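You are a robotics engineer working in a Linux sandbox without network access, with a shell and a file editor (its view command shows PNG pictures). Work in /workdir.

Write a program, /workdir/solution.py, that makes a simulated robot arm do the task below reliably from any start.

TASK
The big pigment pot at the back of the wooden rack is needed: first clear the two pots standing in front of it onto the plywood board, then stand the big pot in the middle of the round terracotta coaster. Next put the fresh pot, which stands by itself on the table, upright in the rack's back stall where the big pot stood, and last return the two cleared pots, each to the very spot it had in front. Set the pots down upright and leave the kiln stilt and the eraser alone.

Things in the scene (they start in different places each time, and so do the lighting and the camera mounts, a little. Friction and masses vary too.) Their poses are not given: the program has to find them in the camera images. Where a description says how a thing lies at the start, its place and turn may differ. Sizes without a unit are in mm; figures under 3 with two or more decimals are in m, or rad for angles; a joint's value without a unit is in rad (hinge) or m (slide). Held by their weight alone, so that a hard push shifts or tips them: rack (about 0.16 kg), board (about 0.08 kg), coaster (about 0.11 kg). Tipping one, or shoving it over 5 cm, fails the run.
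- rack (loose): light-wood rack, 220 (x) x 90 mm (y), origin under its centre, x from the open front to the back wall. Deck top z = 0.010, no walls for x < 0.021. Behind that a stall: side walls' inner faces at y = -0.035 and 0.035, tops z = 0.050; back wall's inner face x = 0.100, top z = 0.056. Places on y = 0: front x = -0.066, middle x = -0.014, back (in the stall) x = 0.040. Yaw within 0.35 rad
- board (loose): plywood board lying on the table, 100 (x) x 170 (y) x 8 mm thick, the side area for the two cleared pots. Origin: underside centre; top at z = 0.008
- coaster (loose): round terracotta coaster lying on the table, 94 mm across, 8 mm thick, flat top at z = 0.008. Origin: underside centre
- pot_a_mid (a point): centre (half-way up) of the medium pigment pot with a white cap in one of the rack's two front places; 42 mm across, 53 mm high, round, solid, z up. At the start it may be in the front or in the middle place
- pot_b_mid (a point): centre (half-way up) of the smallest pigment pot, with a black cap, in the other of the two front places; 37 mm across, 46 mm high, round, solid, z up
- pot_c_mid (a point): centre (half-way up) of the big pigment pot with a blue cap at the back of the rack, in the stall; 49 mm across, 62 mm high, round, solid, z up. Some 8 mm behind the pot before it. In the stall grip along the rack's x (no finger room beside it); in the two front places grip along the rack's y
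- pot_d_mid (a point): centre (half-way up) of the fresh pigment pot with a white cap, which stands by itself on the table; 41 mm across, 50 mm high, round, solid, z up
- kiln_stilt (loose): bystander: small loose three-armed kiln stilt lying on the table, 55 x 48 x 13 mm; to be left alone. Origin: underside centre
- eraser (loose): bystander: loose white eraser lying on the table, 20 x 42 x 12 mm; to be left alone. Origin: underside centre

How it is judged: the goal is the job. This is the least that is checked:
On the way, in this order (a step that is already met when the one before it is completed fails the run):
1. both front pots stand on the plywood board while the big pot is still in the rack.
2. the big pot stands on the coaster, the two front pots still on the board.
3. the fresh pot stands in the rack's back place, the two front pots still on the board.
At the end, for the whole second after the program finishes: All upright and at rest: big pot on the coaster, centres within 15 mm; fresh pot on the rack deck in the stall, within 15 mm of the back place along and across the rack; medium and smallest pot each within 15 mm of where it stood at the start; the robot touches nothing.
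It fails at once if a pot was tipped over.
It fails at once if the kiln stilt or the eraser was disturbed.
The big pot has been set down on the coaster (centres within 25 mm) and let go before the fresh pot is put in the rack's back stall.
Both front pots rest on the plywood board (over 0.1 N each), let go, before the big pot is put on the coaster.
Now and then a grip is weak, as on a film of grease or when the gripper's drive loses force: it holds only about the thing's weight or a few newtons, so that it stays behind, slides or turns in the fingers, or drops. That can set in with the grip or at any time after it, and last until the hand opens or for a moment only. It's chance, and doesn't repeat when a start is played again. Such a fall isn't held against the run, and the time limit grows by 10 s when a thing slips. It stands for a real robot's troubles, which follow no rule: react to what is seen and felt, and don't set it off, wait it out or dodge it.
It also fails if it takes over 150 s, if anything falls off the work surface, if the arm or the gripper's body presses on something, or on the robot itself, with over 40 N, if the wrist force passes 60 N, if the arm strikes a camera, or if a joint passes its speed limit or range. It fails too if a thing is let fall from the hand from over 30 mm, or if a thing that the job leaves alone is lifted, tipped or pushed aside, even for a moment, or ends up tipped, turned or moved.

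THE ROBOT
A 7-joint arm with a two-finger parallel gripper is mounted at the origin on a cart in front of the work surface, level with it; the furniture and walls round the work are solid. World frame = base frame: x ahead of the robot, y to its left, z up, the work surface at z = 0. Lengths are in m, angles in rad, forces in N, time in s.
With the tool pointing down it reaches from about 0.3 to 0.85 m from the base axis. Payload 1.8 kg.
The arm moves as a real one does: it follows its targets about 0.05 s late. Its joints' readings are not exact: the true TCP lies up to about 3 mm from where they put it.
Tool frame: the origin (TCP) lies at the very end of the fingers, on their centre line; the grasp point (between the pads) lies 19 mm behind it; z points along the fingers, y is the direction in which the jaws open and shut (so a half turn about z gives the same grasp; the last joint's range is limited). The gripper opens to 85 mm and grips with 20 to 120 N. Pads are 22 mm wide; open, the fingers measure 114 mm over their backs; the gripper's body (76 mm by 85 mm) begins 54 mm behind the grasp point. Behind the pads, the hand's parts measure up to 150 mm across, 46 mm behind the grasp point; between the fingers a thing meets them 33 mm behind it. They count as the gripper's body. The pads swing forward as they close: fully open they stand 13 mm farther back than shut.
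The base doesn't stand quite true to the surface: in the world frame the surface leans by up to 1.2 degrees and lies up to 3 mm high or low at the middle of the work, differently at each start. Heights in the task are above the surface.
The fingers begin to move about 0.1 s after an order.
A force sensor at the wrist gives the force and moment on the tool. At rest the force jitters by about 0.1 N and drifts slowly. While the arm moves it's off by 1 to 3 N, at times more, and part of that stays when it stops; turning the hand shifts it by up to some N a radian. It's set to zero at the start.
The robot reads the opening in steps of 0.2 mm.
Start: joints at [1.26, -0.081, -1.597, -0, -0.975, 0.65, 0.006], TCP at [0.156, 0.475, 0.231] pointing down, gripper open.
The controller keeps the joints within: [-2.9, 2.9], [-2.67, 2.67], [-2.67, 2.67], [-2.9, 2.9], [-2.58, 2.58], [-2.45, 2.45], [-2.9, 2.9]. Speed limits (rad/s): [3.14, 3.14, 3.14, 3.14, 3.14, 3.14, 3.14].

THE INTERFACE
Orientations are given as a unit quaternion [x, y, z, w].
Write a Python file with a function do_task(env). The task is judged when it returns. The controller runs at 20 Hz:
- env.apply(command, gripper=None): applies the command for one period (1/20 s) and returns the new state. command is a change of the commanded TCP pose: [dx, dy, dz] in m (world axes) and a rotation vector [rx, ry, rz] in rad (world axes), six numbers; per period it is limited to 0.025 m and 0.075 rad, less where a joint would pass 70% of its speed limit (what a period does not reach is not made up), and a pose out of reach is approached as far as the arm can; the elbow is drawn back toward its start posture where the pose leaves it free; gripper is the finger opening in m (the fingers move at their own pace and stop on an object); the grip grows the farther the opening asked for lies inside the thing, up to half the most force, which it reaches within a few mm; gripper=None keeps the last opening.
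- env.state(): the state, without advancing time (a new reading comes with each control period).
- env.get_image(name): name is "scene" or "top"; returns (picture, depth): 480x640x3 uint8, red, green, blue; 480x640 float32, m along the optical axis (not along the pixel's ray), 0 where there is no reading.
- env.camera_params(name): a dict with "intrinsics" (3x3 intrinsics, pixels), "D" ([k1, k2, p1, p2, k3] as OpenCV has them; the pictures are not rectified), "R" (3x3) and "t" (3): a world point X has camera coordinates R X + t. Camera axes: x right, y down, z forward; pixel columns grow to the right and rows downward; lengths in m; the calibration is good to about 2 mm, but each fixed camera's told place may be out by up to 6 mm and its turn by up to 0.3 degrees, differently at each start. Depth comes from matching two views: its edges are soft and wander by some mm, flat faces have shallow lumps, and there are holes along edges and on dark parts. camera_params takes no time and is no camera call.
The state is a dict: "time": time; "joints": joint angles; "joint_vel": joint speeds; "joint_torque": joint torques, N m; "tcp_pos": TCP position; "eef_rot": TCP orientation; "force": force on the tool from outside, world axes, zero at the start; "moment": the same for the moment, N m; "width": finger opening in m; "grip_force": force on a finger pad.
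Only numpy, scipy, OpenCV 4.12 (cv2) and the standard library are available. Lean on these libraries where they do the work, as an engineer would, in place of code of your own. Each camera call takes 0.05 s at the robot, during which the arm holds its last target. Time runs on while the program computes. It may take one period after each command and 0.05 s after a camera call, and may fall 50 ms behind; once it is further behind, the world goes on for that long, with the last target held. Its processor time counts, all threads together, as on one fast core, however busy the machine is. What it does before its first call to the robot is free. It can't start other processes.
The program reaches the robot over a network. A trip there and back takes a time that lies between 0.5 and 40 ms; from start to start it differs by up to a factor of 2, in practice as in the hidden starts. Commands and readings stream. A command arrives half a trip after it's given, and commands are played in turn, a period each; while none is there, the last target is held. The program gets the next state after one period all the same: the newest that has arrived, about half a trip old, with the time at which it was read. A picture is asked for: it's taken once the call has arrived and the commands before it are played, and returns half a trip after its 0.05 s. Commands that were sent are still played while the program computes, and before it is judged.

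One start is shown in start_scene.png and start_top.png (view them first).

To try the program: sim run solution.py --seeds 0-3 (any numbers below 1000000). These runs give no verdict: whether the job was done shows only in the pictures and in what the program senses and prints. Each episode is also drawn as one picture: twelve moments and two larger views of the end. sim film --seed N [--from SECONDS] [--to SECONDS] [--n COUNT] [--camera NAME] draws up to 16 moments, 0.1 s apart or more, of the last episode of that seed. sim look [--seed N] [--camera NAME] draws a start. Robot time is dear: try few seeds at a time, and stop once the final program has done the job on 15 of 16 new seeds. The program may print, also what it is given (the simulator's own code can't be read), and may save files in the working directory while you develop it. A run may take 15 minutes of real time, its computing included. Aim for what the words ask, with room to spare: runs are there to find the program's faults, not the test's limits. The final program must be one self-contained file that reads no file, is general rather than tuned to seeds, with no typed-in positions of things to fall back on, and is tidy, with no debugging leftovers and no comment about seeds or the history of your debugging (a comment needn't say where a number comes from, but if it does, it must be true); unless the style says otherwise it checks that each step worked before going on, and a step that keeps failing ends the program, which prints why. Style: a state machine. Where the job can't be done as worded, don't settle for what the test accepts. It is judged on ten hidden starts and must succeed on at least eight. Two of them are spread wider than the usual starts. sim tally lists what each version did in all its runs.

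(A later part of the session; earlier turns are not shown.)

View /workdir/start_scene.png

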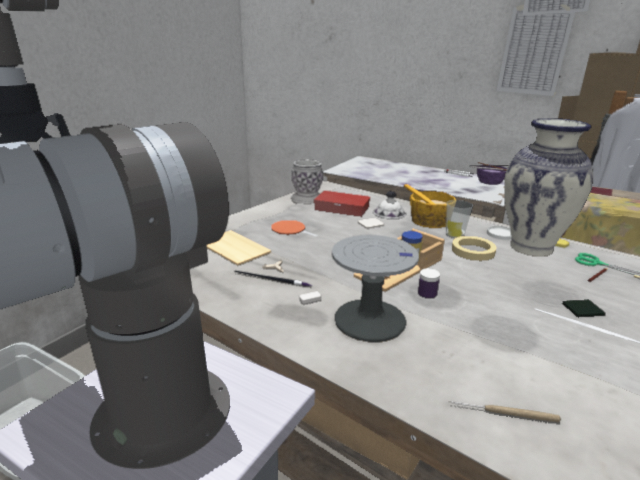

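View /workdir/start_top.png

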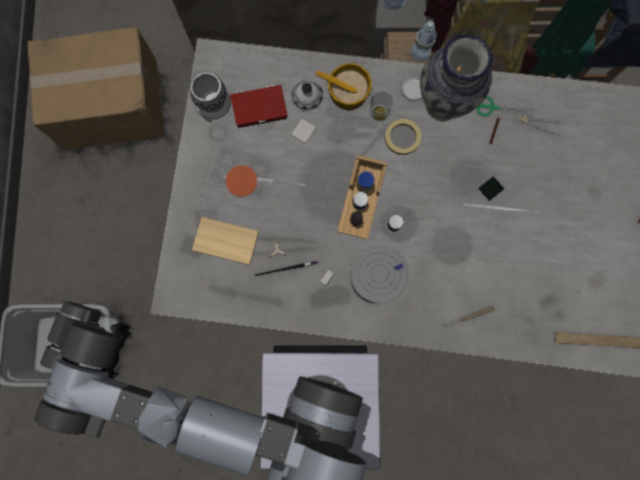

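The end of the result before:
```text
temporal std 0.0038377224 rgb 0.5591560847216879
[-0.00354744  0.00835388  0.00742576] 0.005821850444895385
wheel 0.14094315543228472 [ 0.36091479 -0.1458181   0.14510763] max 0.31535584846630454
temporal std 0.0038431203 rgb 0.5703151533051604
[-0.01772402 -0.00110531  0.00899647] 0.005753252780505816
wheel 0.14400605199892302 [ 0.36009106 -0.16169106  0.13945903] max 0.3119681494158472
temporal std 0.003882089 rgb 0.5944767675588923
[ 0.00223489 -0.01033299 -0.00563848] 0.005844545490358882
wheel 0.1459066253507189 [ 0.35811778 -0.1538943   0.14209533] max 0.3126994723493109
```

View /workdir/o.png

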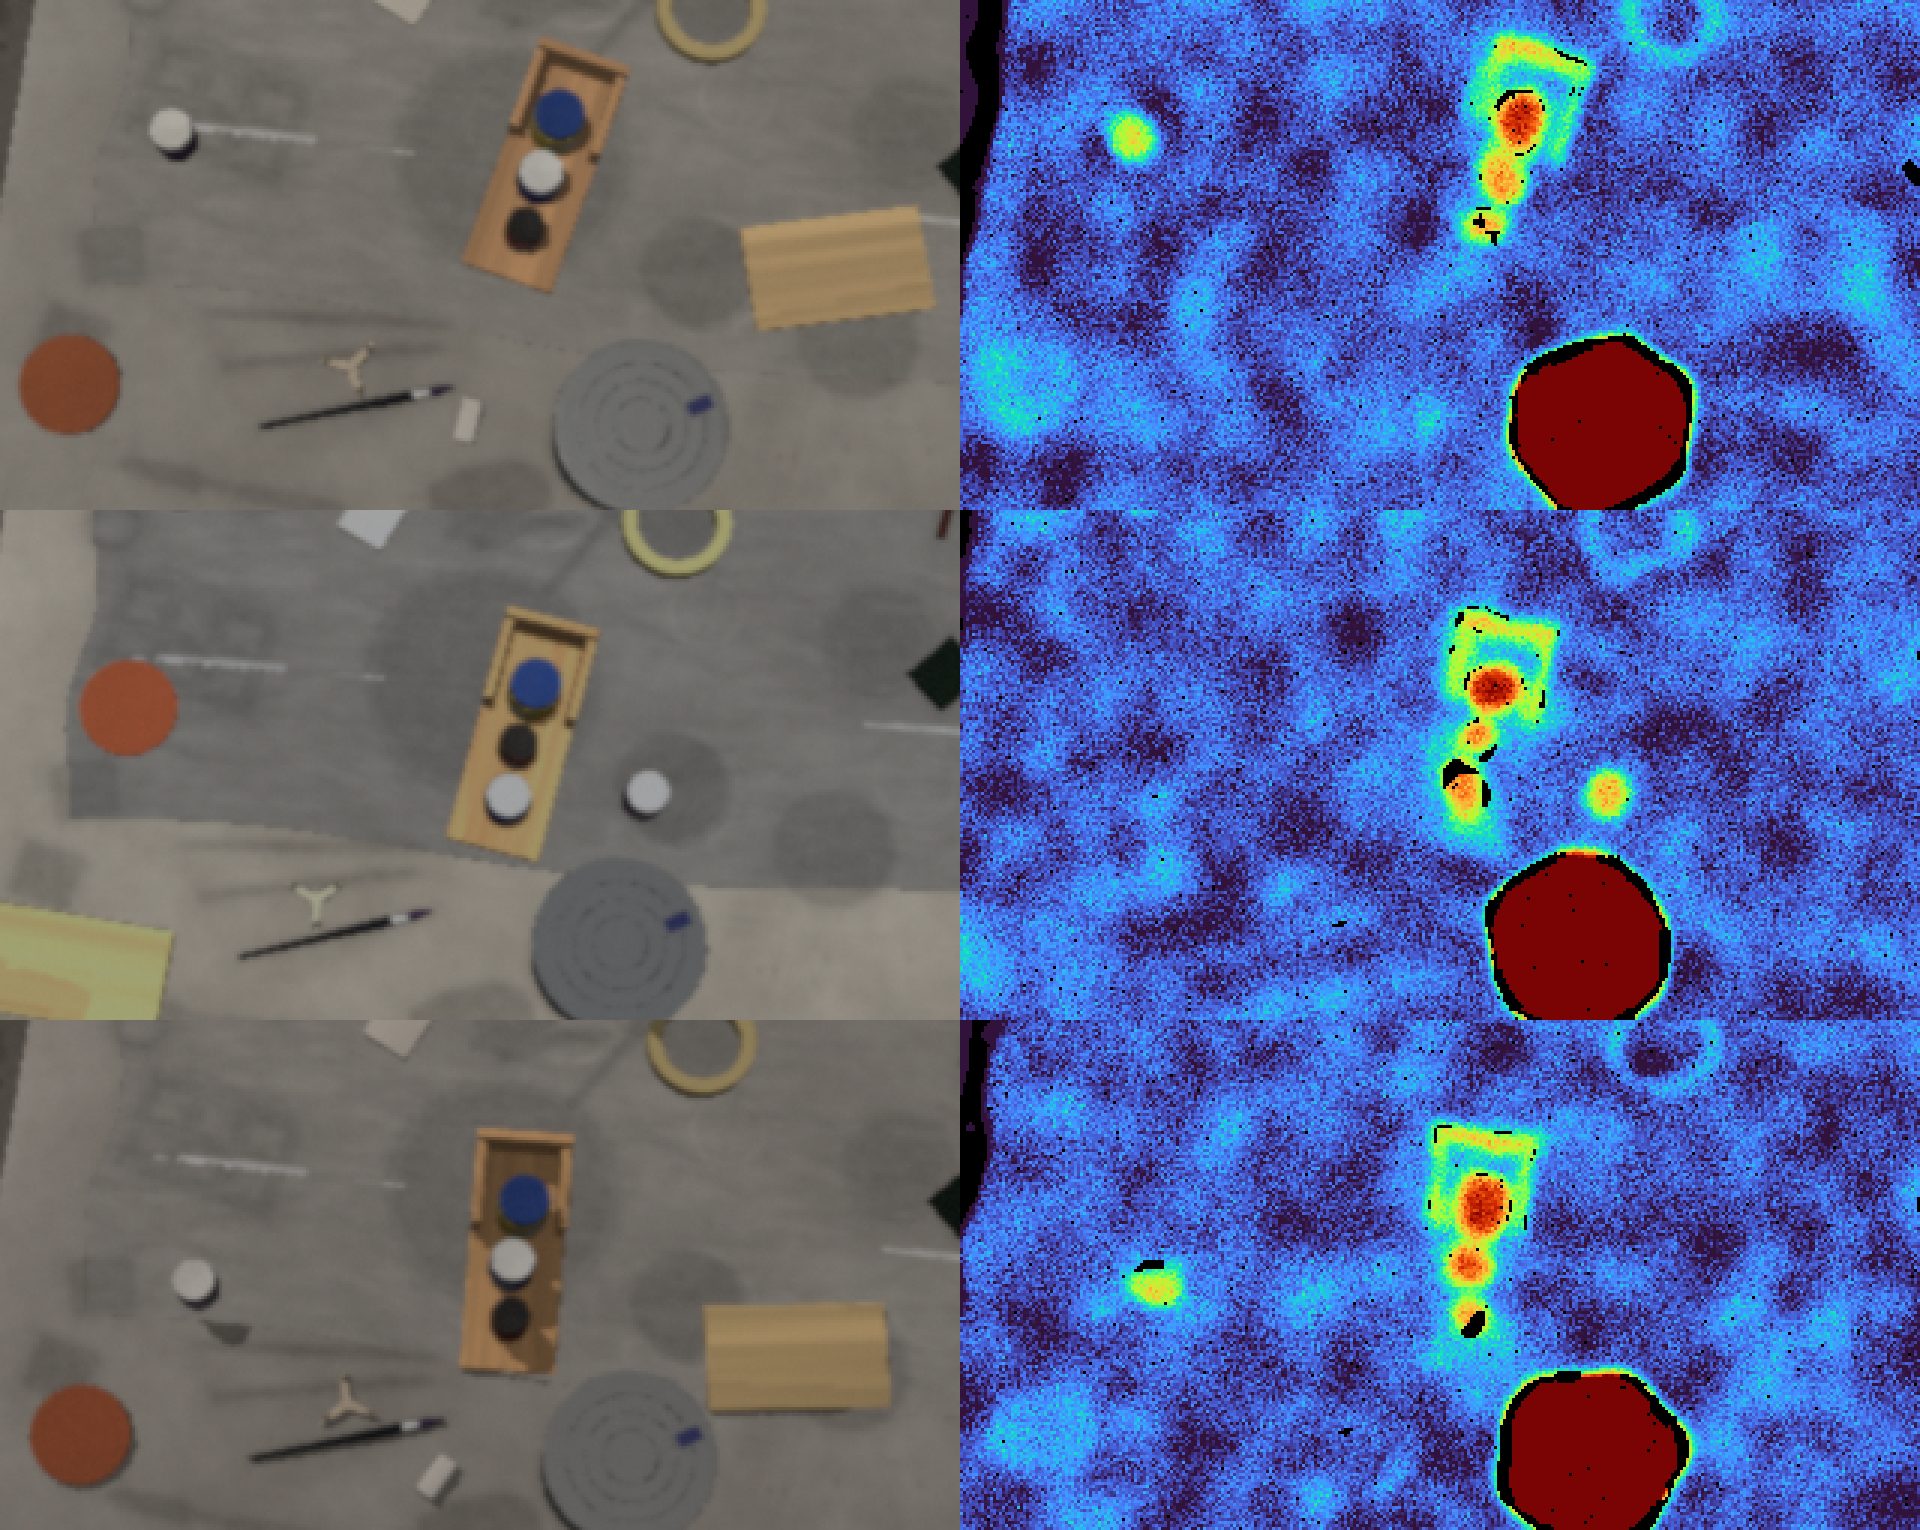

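```bash
cd /workdir; cat > exp1.py <<'E'
import numpy as np, pickle
from scipy.spatial.transform import Rotation as Rot
def down(yaw): return Rot.from_euler('z',yaw)*Rot.from_euler('x',np.pi)
def do_task(env):
    s=env.state(); log=[]; shots=[]
    C={'p':s['tcp_pos'].copy(),'r':Rot.from_quat(s['eef_rot'])}
    def step(p,r,g=None):
        s=env.apply(np.r_[p-C['p'],(r*C['r'].inv()).as_rotvec()],g);C['p']=p;C['r']=r;log.append((p,r.as_quat(),s));return s
    def move(p,r,T,g=None,hold=10):
        p=np.array(p);p0,r0=C['p'],C['r'];rv=(r*r0.inv()).as_rotvec();n=int(T*20)
        for i in range(1,n+1):
            u=i/n;u=u**3*(10-15*u+6*u*u);step(p0+(p-p0)*u,Rot.from_rotvec(rv*u)*r0,g)
        for i in range(hold): s=step(p,r)
        print(np.round(s['tcp_pos']-p,4),np.round((Rot.from_quat(s['eef_rot'])*r.inv()).as_rotvec(),4),np.round(s['joints'],2),np.round(s['force'],2),s['width'])
    def shot(): shots.append((env.get_image('top'),env.get_image('scene'),env.state()))
    shot()
    move(C['p'],C['r'],.5)
    move([.55,.12,.22],down(0),2.5);shot()
    move([.55,.12,.15],down(0),1);shot()
    move([.55,.12,.15],down(np.pi/2),2.2);shot()
    move([.55,.12,.15],Rot.from_euler('x',-.9)*down(np.pi/2),1.5);shot()
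    move([.55,.12,.15],Rot.from_euler('x',-.9)*down(np.pi/2),.5,0.0,16);shot()
    move([.55,.12,.15],down(0),2.5,.085)
    move([.6,.12,.15],Rot.from_euler('y',-1.0)*down(0),2);shot()
    move([.6,.12,.15],Rot.from_euler('y',-1.0)*down(0),.5,0.0,16);shot()
    pickle.dump((log,shots,env.camera_params('top'),env.camera_params('scene')),open('exp1.pkl','wb'))
E
sim run exp1.py --seeds 0; python3 - <<'E'
import pickle,numpy as np,cv2
log,shots,pt,ps=pickle.load(open('exp1.pkl','rb'))
r=[np.hstack([cv2.resize(s[0][0][100:340,130:450,::-1],None,fx=2,fy=2,interpolation=cv2.INTER_CUBIC),s[1][0][...,::-1]]) for s in shots[2:]]
cv2.imwrite('o.png',cv2.resize(np.vstack([np.hstack(r[i:i+2]) for i in (0,2,4)]),None,fx=.8,fy=.8))
for p,q,s in log[::3]: print(round(s['time'],2),np.round(p,3),np.round((s['tcp_pos']-p)*1e3,1),np.round(s['force'],2),s['width'],s['grip_force'])
E
```

View /workdir/o.png

```text
seed 0: ran (20.73 s)
  peaks (forces smoothed over 0.04 s; joint_speed as a share of its limit): {'wrist_N': 1.05, 'joint_speed': 0.6}
  printed:
    [-0.      0.      0.0001] [ 0.0001 -0.      0.0001] [ 1.26 -0.08 -1.6   0.   -0.98  0.65  0.01] [-0.06 -0.08 -0.09] 0.08532
    [0.0008 0.0013 0.0031] [-0.0015 -0.0076  0.0004] [ 0.22  0.09 -1.45 -0.   -0.9   0.69  0.22] [ 5.03 -5.68 -0.12] 0.08532
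    [0.0012 0.0011 0.0032] [-0.0014 -0.0083 -0.0001] [ 0.22  0.13 -1.55 -0.   -0.85  0.6   0.22] [ 5.25 -5.5   0.28] 0.08532
    [0.0011 0.0011 0.003 ] [ 0.0077 -0.0018  0.    ] [ 0.22  0.14 -1.54  0.01 -0.86  0.6  -1.36] [-2.29 -0.05  0.19] 0.08532
    [0.0012 0.0014 0.0027] [ 0.0079 -0.0006  0.0009] [ 0.7   0.6  -1.28 -0.67 -0.9   0.96 -0.87] [-2.25 -2.71 -4.47] 0.08532
    [0.0009 0.0011 0.0033] [ 0.0074 -0.0008  0.0009] [ 0.7   0.6  -1.28 -0.67 -0.9   0.96 -0.87] [-2.2  -2.71 -4.99] 0.0
    [0.001  0.0013 0.0029] [-0.0013 -0.0078  0.0002] [ 0.22  0.13 -1.54 -0.   -0.87  0.59  0.22] [ 4.94 -5.6  -0.05] 0.08508299999999999
    [ 0.0002 -0.0004  0.0016] [-0.0017 -0.006  -0.0036] [ 0.47 -0.51 -2.59 -1.32 -0.4   0.01  1.56] [ 2.44 -5.13  5.81] 0.08508299999999999
    [0.001  0.0011 0.0031] [-0.0007 -0.0077 -0.0011] [ 0.48 -0.5  -2.58 -1.32 -0.42 -0.    1.57] [ 2.53 -5.54  5.84] 0.0
seed 0 drawn, picture: /workdir/pics/film_17_0.png
1 run
0.18 [0.155 0.474 0.228] [-0.  0.  0.] [-0.09  0.11  0.01] 0.08532 0.0
0.33 [0.155 0.474 0.228] [-0.   0.1  0.1] [-0.19 -0.02 -0.1 ] 0.08532 0.0
0.48 [0.155 0.474 0.228] [-0.   0.   0.1] [-0.13 -0.22 -0.13] 0.08532 0.0
0.63 [0.155 0.474 0.228] [-0.1  0.1  0.1] [-0.17 -0.14 -0.07] 0.08532 0.0
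0.78 [0.155 0.474 0.228] [-0.   0.1  0.1] [-0.23 -0.04 -0.11] 0.08532 0.0
0.93 [0.155 0.474 0.228] [-0.   0.   0.1] [-0.15 -0.09 -0.16] 0.08532 0.0
1.08 [0.155 0.474 0.228] [-0.   0.   0.1] [-0.11 -0.14 -0.15] 0.08532 0.0
1.23 [0.155 0.474 0.228] [-0.3  0.3  0.1] [-0.14 -0.17 -0.13] 0.08532 0.0
1.38 [0.158 0.471 0.228] [-2.9  2.8  0.4] [-0.47  0.58 -0.64] 0.08532 0.0
1.53 [0.167 0.463 0.228] [-4.2  9.2  5.5] [-0.71  1.26  0.5 ] 0.08532 0.0
1.68 [0.184 0.448 0.228] [-7.7  9.6  4.3] [-0.46  0.22 -0.37] 0.08532 0.0
1.83 [0.209 0.425 0.227] [-10.8  12.3   4.3] [ 0.17  0.57 -0.04] 0.08532 0.0
1.98 [0.242 0.396 0.226] [-13.5  14.8   4.6] [ 0.95 -0.32 -0.06] 0.08532 0.0
2.13 [0.28  0.362 0.226] [-15.7  16.9   5. ] [ 1.29 -0.22  0.42] 0.08532 0.0
2.28 [0.323 0.323 0.225] [-16.9  18.    5.2] [3.37 0.17 0.39] 0.08532 0.0
2.43 [0.367 0.284 0.224] [-19.4  16.    4.9] [ 4.04 -1.15 -0.41] 0.08532 0.0
2.58 [0.411 0.245 0.223] [-19.7  15.    3. ] [ 3.67 -2.45  0.17] 0.08532 0.0
2.73 [0.451 0.209 0.222] [-18.2  13.7   2.7] [ 5.29 -2.64 -1.4 ] 0.08532 0.0
2.88 [0.486 0.178 0.221] [-15.7  11.3   2.3] [ 5.19 -4.98  0.13] 0.08532 0.0
3.03 [0.513 0.153 0.221] [-12.7   8.6   1.8] [ 5.76 -5.28  1.04] 0.08532 0.0
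3.18 [0.533 0.135 0.22 ] [-9.4  5.6  1.5] [ 5.09 -5.73 -0.48] 0.08532 0.0
3.33 [0.544 0.125 0.22 ] [-4.4  3.5  2.2] [ 5.69 -5.77 -0.41] 0.08532 0.0
3.48 [0.549 0.121 0.22 ] [-1.1  2.   2.6] [ 5.16 -5.1  -0.04] 0.08532 0.0
3.63 [0.55 0.12 0.22] [0.4 1.4 3. ] [ 4.92 -5.49 -0.48] 0.08532 0.0
3.78 [0.55 0.12 0.22] [0.6 1.5 3.2] [ 4.99 -5.54 -0.22] 0.08532 0.0
3.93 [0.55 0.12 0.22] [0.8 1.6 3.3] [ 4.87 -5.34 -0.36] 0.08532 0.0
4.08 [0.55 0.12 0.22] [0.9 1.5 3.3] [ 5.04 -5.47 -0.17] 0.08532 0.0
4.38 [0.55  0.12  0.219] [0.9 1.  3.6] [ 5.1  -5.31 -0.17] 0.08532 0.0
4.53 [0.55  0.12  0.213] [2.  1.2 9.9] [ 4.73 -5.26  0.35] 0.08532 0.0
4.67 [0.55  0.12  0.198] [ 3.3  1.6 13.7] [ 5.22 -5.87  0.43] 0.08532 0.0
4.83 [0.55  0.12  0.178] [ 1.1  1.1 11.2] [ 5.29 -5.42 -0.6 ] 0.08532 0.0
4.97 [0.55  0.12  0.161] [0.5 1.  8.4] [ 5.09 -5.81 -0.43] 0.08532 0.0
5.12 [0.55  0.12  0.152] [0.3 0.9 4.8] [ 4.41 -5.56 -0.82] 0.08532 0.0
5.28 [0.55 0.12 0.15] [0.8 1.  2.9] [ 4.99 -5.7  -0.16] 0.08532 0.0
5.42 [0.55 0.12 0.15] [1.1 1.1 3.1] [ 4.99 -5.48 -0.07] 0.08532 0.0
5.58 [0.55 0.12 0.15] [1.3 1.1 3.3] [ 5.23 -5.5   0.07] 0.08532 0.0
5.72 [0.55 0.12 0.15] [1.2 1.1 3.1] [ 5.32 -5.68  0.18] 0.08532 0.0
6.02 [0.55 0.12 0.15] [1.2 1.1 3.1] [ 5.17 -5.39 -0.  ] 0.08532 0.0
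6.17 [0.55 0.12 0.15] [1.3 1.1 3.1] [ 5.11 -5.39  0.16] 0.08532 0.0
6.32 [0.55 0.12 0.15] [1.3 1.1 3.1] [ 4.83 -5.27  0.24] 0.08532 0.0
6.47 [0.55 0.12 0.15] [1.3 1.1 3.1] [ 4.49 -4.73  0.06] 0.08532 0.0
6.62 [0.55 0.12 0.15] [1.5 0.6 3.1] [ 4.59 -3.63  0.02] 0.08532 0.0
6.77 [0.55 0.12 0.15] [1.7 0.1 3.1] [ 4.19 -3.24 -0.3 ] 0.08532 0.0
6.92 [0.55 0.12 0.15] [ 1.8 -0.5  3.1] [ 2.93 -2.03  0.6 ] 0.08532 0.0
7.07 [0.55 0.12 0.15] [ 1.8 -0.4  3. ] [ 2.37 -1.14  0.34] 0.08532 0.0
7.22 [0.55 0.12 0.15] [ 1.8 -0.4  3. ] [ 1.44  0.13 -0.21] 0.08532 0.0
7.37 [0.55 0.12 0.15] [ 1.8 -0.4  2.9] [0.85 0.19 0.28] 0.08532 0.0
7.52 [0.55 0.12 0.15] [ 1.6 -0.4  2.2] [-0.32  0.38  0.09] 0.08532 0.0
7.67 [0.55 0.12 0.15] [ 1.4 -0.5  1.7] [-1.57  0.47 -0.35] 0.08532 0.0
7.82 [0.55 0.12 0.15] [ 1.3 -0.5  1.3] [-1.68  0.48 -0.03] 0.08532 0.0
7.97 [0.55 0.12 0.15] [ 0.9 -0.2  1.1] [-2.17  0.14  0.15] 0.08532 0.0
8.12 [0.55 0.12 0.15] [0.5 0.4 1.4] [-2.25  0.36  0.1 ] 0.08532 0.0
8.27 [0.55 0.12 0.15] [1.5 0.9 2.7] [-2.23  0.22  0.19] 0.08532 0.0
8.42 [0.55 0.12 0.15] [1.5 1.1 3. ] [-2.35  0.12  0.33] 0.08532 0.0
8.57 [0.55 0.12 0.15] [1.2 1.1 3. ] [-2.18  0.16  0.16] 0.08532 0.0
8.86 [0.55 0.12 0.15] [1.  1.2 3.1] [-2.24  0.1   0.09] 0.08532 0.0
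9.01 [0.55 0.12 0.15] [ 1.1 -0.4  3. ] [-2.27 -0.43  0.29] 0.08532 0.0
9.16 [0.55 0.12 0.15] [ 1.4 -0.8  3.3] [-1.99  0.11 -0.21] 0.08532 0.0
9.31 [0.55 0.12 0.15] [ 1.6 -0.5  3.7] [-2.3  -0.7  -1.22] 0.08532 0.0
9.46 [0.55 0.12 0.15] [1.8 0.5 3.7] [-2.25 -0.88 -1.37] 0.08532 0.0
9.61 [0.55 0.12 0.15] [1.7 1.7 2.7] [-1.31 -1.21 -1.84] 0.08532 0.0
9.76 [0.55 0.12 0.15] [1.4 2.4 0.9] [-1.87 -1.34 -3.67] 0.08532 0.0
9.91 [0.55 0.12 0.15] [ 0.9  2.6 -1. ] [-2.43 -1.52 -4.65] 0.08532 0.0
10.06 [0.55 0.12 0.15] [ 0.7  2.4 -2.1] [-2.14 -1.53 -5.04] 0.08532 0.0
10.21 [0.55 0.12 0.15] [0.8 1.3 0.1] [-2.54 -2.44 -5.25] 0.08532 0.0
10.36 [0.55 0.12 0.15] [1.6 1.1 2.4] [-1.92 -2.92 -4.49] 0.08532 0.0
10.51 [0.55 0.12 0.15] [1.3 0.9 2.5] [-2.09 -2.66 -4.64] 0.08532 0.0
10.66 [0.55 0.12 0.15] [1.1 1.1 2.3] [-2.08 -2.88 -4.92] 0.08532 0.0
10.95 [0.55 0.12 0.15] [1.1 1.4 2.8] [-2.12 -2.71 -4.79] 0.08532 0.0
11.1 [0.55 0.12 0.15] [1.4 1.4 3.4] [-2.16 -2.86 -4.9 ] 0.075366 0.0
11.25 [0.55 0.12 0.15] [1.4 1.5 3.5] [-2.29 -2.72 -4.97] 0.054035999999999994 0.0
11.4 [0.55 0.12 0.15] [1.3 1.4 3.6] [-2.44 -2.77 -4.89] 0.030809999999999997 0.0
11.55 [0.55 0.12 0.15] [1.3 1.4 3.6] [-2.26 -2.6  -4.98] 0.00711 0.0
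11.7 [0.55 0.12 0.15] [1.3 1.4 3.7] [-2.37 -2.69 -5.07] 0.0 0.0
11.85 [0.55 0.12 0.15] [1.3 1.4 3.7] [-2.35 -2.65 -4.94] 0.0 0.0
12.0 [0.55 0.12 0.15] [1.1 1.2 3.5] [-2.24 -2.78 -5.11] 0.0 0.0
12.15 [0.55 0.12 0.15] [0.9 1.1 3.3] [-2.16 -2.7  -5.04] 0.0 0.0
12.44 [0.55 0.12 0.15] [0.9 1.1 3.2] [-2.36 -2.5  -5.01] 0.0 0.0
12.59 [0.55 0.12 0.15] [0.6 0.9 3.4] [-2.28 -2.41 -4.96] 0.018248999999999998 0.0
12.74 [0.55 0.12 0.15] [-1.7  1.3  1.6] [-2.39 -2.39 -5.19] 0.040763999999999995 0.0
12.89 [0.55 0.12 0.15] [-0.3  1.3  3.3] [-1.87 -2.52 -4.63] 0.062805 0.0
13.04 [0.55 0.12 0.15] [-0.7  0.6  2.5] [-0.83 -2.39 -4.51] 0.083187 0.0
13.19 [0.55 0.12 0.15] [-1.2  0.1  2.3] [-0.43 -1.73 -4.1 ] 0.08508299999999999 0.0
13.34 [0.55 0.12 0.15] [-2.5 -0.5  3. ] [ 0.33 -1.95 -3.77] 0.08508299999999999 0.0
13.49 [0.55 0.12 0.15] [-2.  -0.3  3.4] [ 0.42 -1.72 -4.27] 0.08508299999999999 0.0
13.64 [0.55 0.12 0.15] [1.4 0.8 7. ] [ 2.21 -2.12 -2.97] 0.08508299999999999 0.0
13.79 [0.55 0.12 0.15] [0.7 0.1 6.8] [ 2.88 -3.36 -1.74] 0.08508299999999999 0.0
13.94 [0.55 0.12 0.15] [ 0.7 -0.3  7.3] [ 3.26 -3.23 -1.62] 0.08508299999999999 0.0
14.09 [0.55 0.12 0.15] [ 0.4 -0.6  7.7] [ 3.92 -3.65 -0.5 ] 0.08508299999999999 0.0
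14.24 [0.55 0.12 0.15] [ 0.1 -0.7  7.8] [ 4.61 -4.57 -0.71] 0.08508299999999999 0.0
14.39 [0.55 0.12 0.15] [-0.3 -0.7  7.9] [ 5.07 -5.26 -0.21] 0.08508299999999999 0.0
14.54 [0.55 0.12 0.15] [0.7 0.  7.1] [ 5.15 -5.36  0.08] 0.08508299999999999 0.0
14.69 [0.55 0.12 0.15] [0.2 0.6 4.5] [ 5.07 -5.35 -0.3 ] 0.08508299999999999 0.0
14.84 [0.55 0.12 0.15] [0.6 1.  3.5] [ 5.07 -5.45 -0.09] 0.08508299999999999 0.0
14.99 [0.55 0.12 0.15] [0.9 1.2 3.3] [ 5.24 -5.45  0.09] 0.08508299999999999 0.0
15.14 [0.55 0.12 0.15] [0.9 1.2 3. ] [ 4.96 -5.41  0.02] 0.08508299999999999 0.0
15.29 [0.55 0.12 0.15] [1.  1.3 2.8] [ 5.09 -5.41  0.12] 0.08508299999999999 0.0
15.44 [0.55 0.12 0.15] [1.2 1.4 3.2] [ 5.1  -5.57  0.18] 0.08508299999999999 0.0
15.59 [0.551 0.12  0.15 ] [0.3 1.3 2.9] [ 5.3  -5.8   0.06] 0.08508299999999999 0.0
15.74 [0.553 0.12  0.15 ] [0.2 0.1 2.8] [ 6.01 -5.67  0.5 ] 0.08508299999999999 0.0
15.89 [0.557 0.12  0.15 ] [-0.3 -0.1  3.4] [ 5.47 -5.25  0.55] 0.08508299999999999 0.0
16.04 [0.562 0.12  0.15 ] [-0.9 -0.2  4. ] [ 5.63 -5.88  1.59] 0.08508299999999999 0.0
16.19 [0.568 0.12  0.15 ] [-1.4 -0.3  4.8] [ 5.5  -5.6   1.93] 0.08508299999999999 0.0
16.34 [0.575 0.12  0.15 ] [-1.8 -0.5  5.3] [ 4.88 -5.85  3.25] 0.08508299999999999 0.0
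16.49 [0.582 0.12  0.15 ] [-2.  -0.9  5.6] [ 4.2  -5.17  3.74] 0.08508299999999999 0.0
16.64 [0.588 0.12  0.15 ] [-1.6 -1.5  5.6] [ 3.59 -5.15  4.57] 0.08508299999999999 0.0
16.79 [0.593 0.12  0.15 ] [-0.8 -1.5  5.8] [ 3.35 -5.6   4.72] 0.08508299999999999 0.0
16.94 [0.597 0.12  0.15 ] [0.1 1.1 6. ] [ 3.05 -5.82  5.19] 0.08508299999999999 0.0
17.09 [0.599 0.12  0.15 ] [-0.2  4.1  5.2] [ 2.78 -4.97  6.11] 0.08508299999999999 0.0
17.24 [0.6  0.12 0.15] [0.3 4.7 5.2] [ 2.49 -5.67  5.75] 0.08508299999999999 0.0
17.39 [0.6  0.12 0.15] [1.2 4.2 6.4] [ 2.76 -6.03  5.93] 0.08508299999999999 0.0
17.54 [0.6  0.12 0.15] [1.  4.  5.5] [ 2.51 -5.51  5.41] 0.08508299999999999 0.0
17.69 [0.6  0.12 0.15] [0.4 1.3 2.9] [ 2.07 -5.41  5.49] 0.08508299999999999 0.0
17.84 [0.6  0.12 0.15] [ 0.2 -0.4  1.6] [ 2.44 -5.13  5.81] 0.08508299999999999 0.0
18.13 [0.6  0.12 0.15] [ 0.6 -0.5  2.1] [ 2.58 -5.22  5.83] 0.08152799999999999 0.0
18.28 [0.6  0.12 0.15] [0.9 0.1 2.7] [ 2.74 -5.4   5.62] 0.060909 0.0
18.43 [0.6  0.12 0.15] [1.  0.7 2.9] [ 2.47 -5.58  5.85] 0.038156999999999996 0.0
18.58 [0.6  0.12 0.15] [0.9 1.  3. ] [ 2.69 -5.59  5.9 ] 0.014457 0.0
18.73 [0.6  0.12 0.15] [0.9 1.2 3.1] [ 2.6  -5.44  5.9 ] 0.0 0.0
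18.88 [0.6  0.12 0.15] [0.9 1.2 3.1] [ 2.65 -5.54  5.86] 0.0 0.0
19.03 [0.6  0.12 0.15] [1.  1.2 3.1] [ 2.59 -5.59  5.73] 0.0 0.0
19.18 [0.6  0.12 0.15] [1.  1.2 3.1] [ 2.54 -5.63  5.9 ] 0.0 0.0
```

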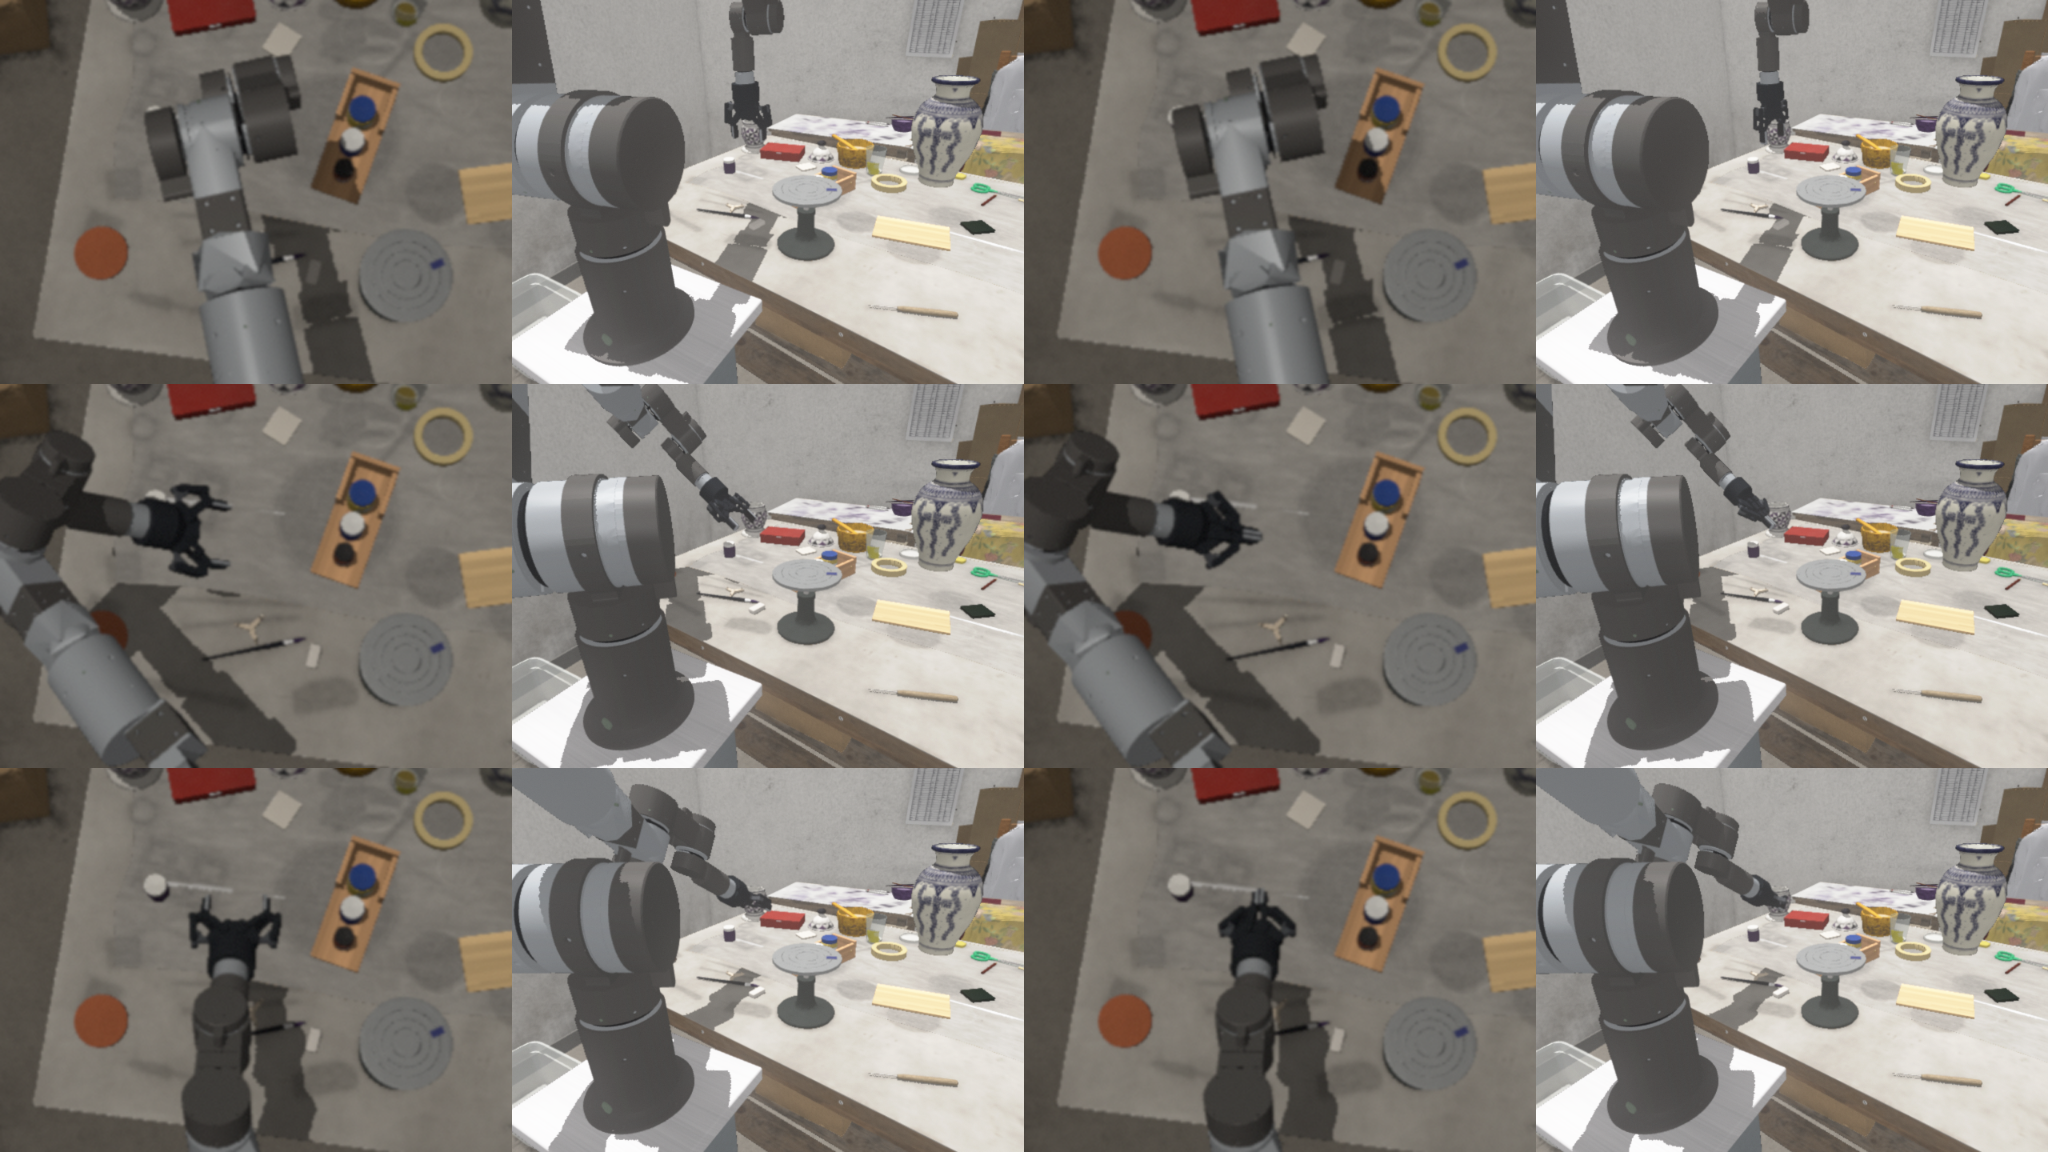

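```bash
cd /workdir; cat > v3.py <<'E'
import pickle,numpy as np,cv2
from scipy.spatial.transform import Rotation as Rot
log,shots,pt,ps=pickle.load(open('exp1.pkl','rb'))
def proj(X,p): return cv2.projectPoints(np.array(X,float).reshape(-1,3),cv2.Rodrigues(p['R'])[0],p['t'],p['intrinsics'],p['D'])[0].reshape(-1,2)
out=[]
for k in (4,5,6,7):
    top,sc,s=shots[k]; R=Rot.from_quat(s['eef_rot']); w=s['width']
    c=proj(s['tcp_pos'],pt)[0].astype(int); Z=10
    im=cv2.resize(top[0][c[1]-40:c[1]+40,c[0]-40:c[0]+40,::-1],None,fx=Z,fy=Z,interpolation=cv2.INTER_NEAREST)
    im=cv2.convertScaleAbs(im,alpha=1.7)
    back=.013 if w>.05 else 0
    for sg in (-1,1):
      for x in (-.011,.011):
        for dy in (0,.0065):
          q=(proj(s['tcp_pos']+R.apply([x,sg*(w/2+dy),-back]),pt)[0]-c+40+.5)*Z
          cv2.circle(im,tuple(q.astype(int)),3,(0,0,255),-1)
    out.append(im)
cv2.imwrite('o.png',np.vstack([np.hstack(out[:2]),np.hstack(out[2:])]))
E
python3 v3.py
```

View /workdir/o.png

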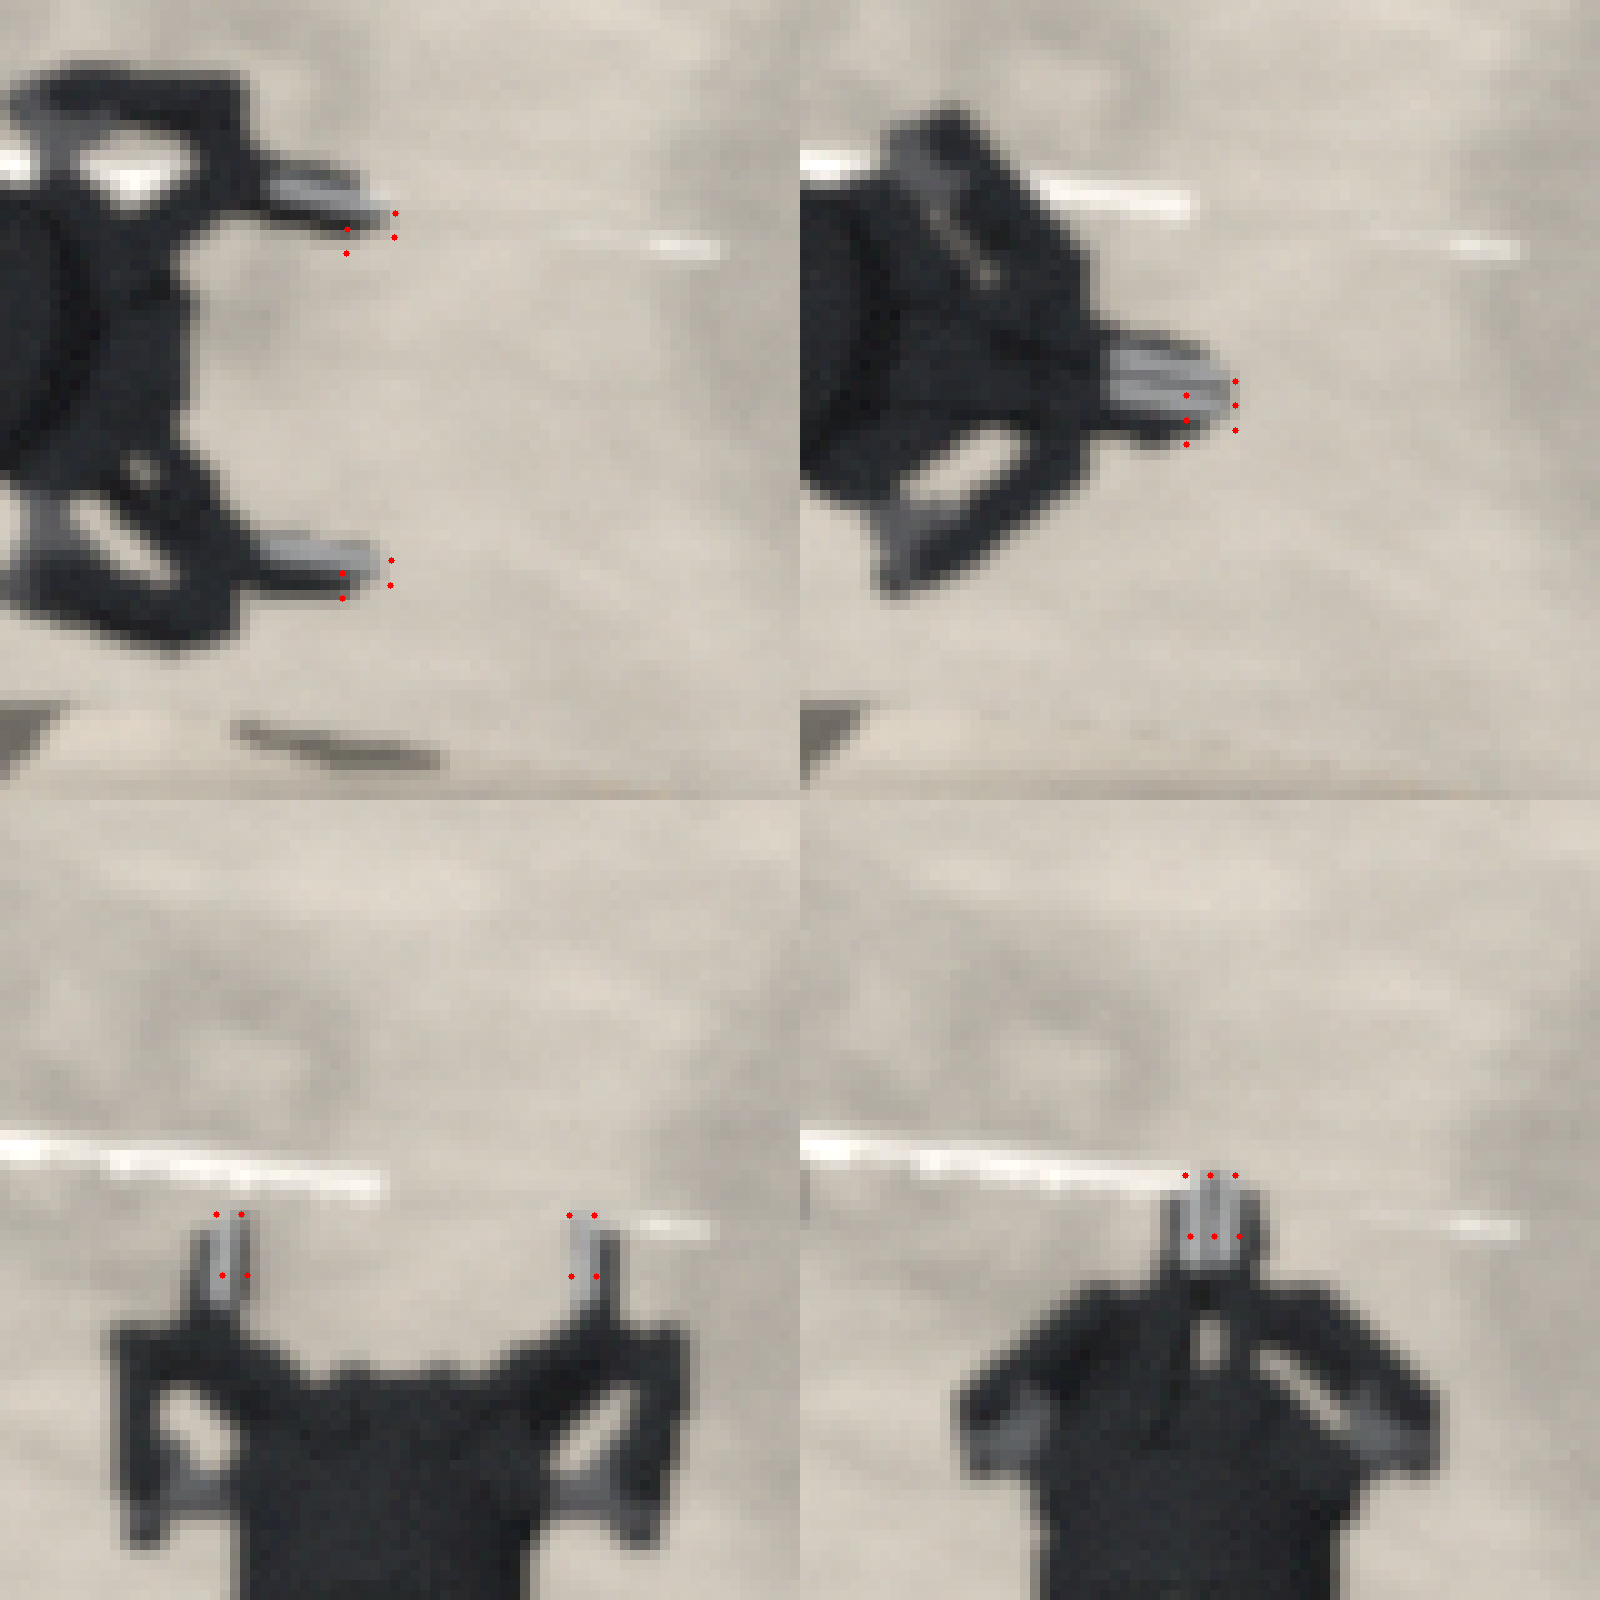

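```bash
cd /workdir; cat > v4.py <<'E'
import pickle,numpy as np,cv2
out=[];ch=[]
for s in range(16):
    d=pickle.load(open(f'data/s{s}.pkl','rb'))
    im=d['top'][0][0]; f=im.astype(float)+1
    b=cv2.blur((f[...,2]-f[...,0])[130:260,250:420],(9,9)); v,u=np.unravel_index(b.argmax(),b.shape);v+=130;u+=250
    out.append(cv2.convertScaleAbs(cv2.resize(im[v-30:v+60,u-30:u+30,::-1],None,fx=4,fy=4,interpolation=cv2.INTER_CUBIC),alpha=1.5))
    w=np.log(f[...,0]/f[...,2]); g=np.log(f[...,0]/f[...,1])
    ch.append(np.clip(np.dstack([w*0,w*300,g*400])[60:340,140:520],0,255).astype(np.uint8))
cv2.imwrite('o.png',np.vstack([np.hstack(out[:8]),np.hstack(out[8:])]))
cv2.imwrite('o2.png',np.vstack([np.hstack(ch[i:i+4]) for i in range(0,16,4)]))
o=[]
for s,(u,v) in ((1,(322,245)),(3,(538,300)),(4,(415,272))):
    d=pickle.load(open(f'data/s{s}.pkl','rb'));o.append(cv2.resize(d['scene'][0][0][v-35:v+35,u-35:u+35,::-1],None,fx=8,fy=8,interpolation=cv2.INTER_CUBIC))
cv2.imwrite('o3.png',np.hstack(o))
E
python3 v4.py
```

View /workdir/o.png

View /workdir/o2.png

View /workdir/o3.png

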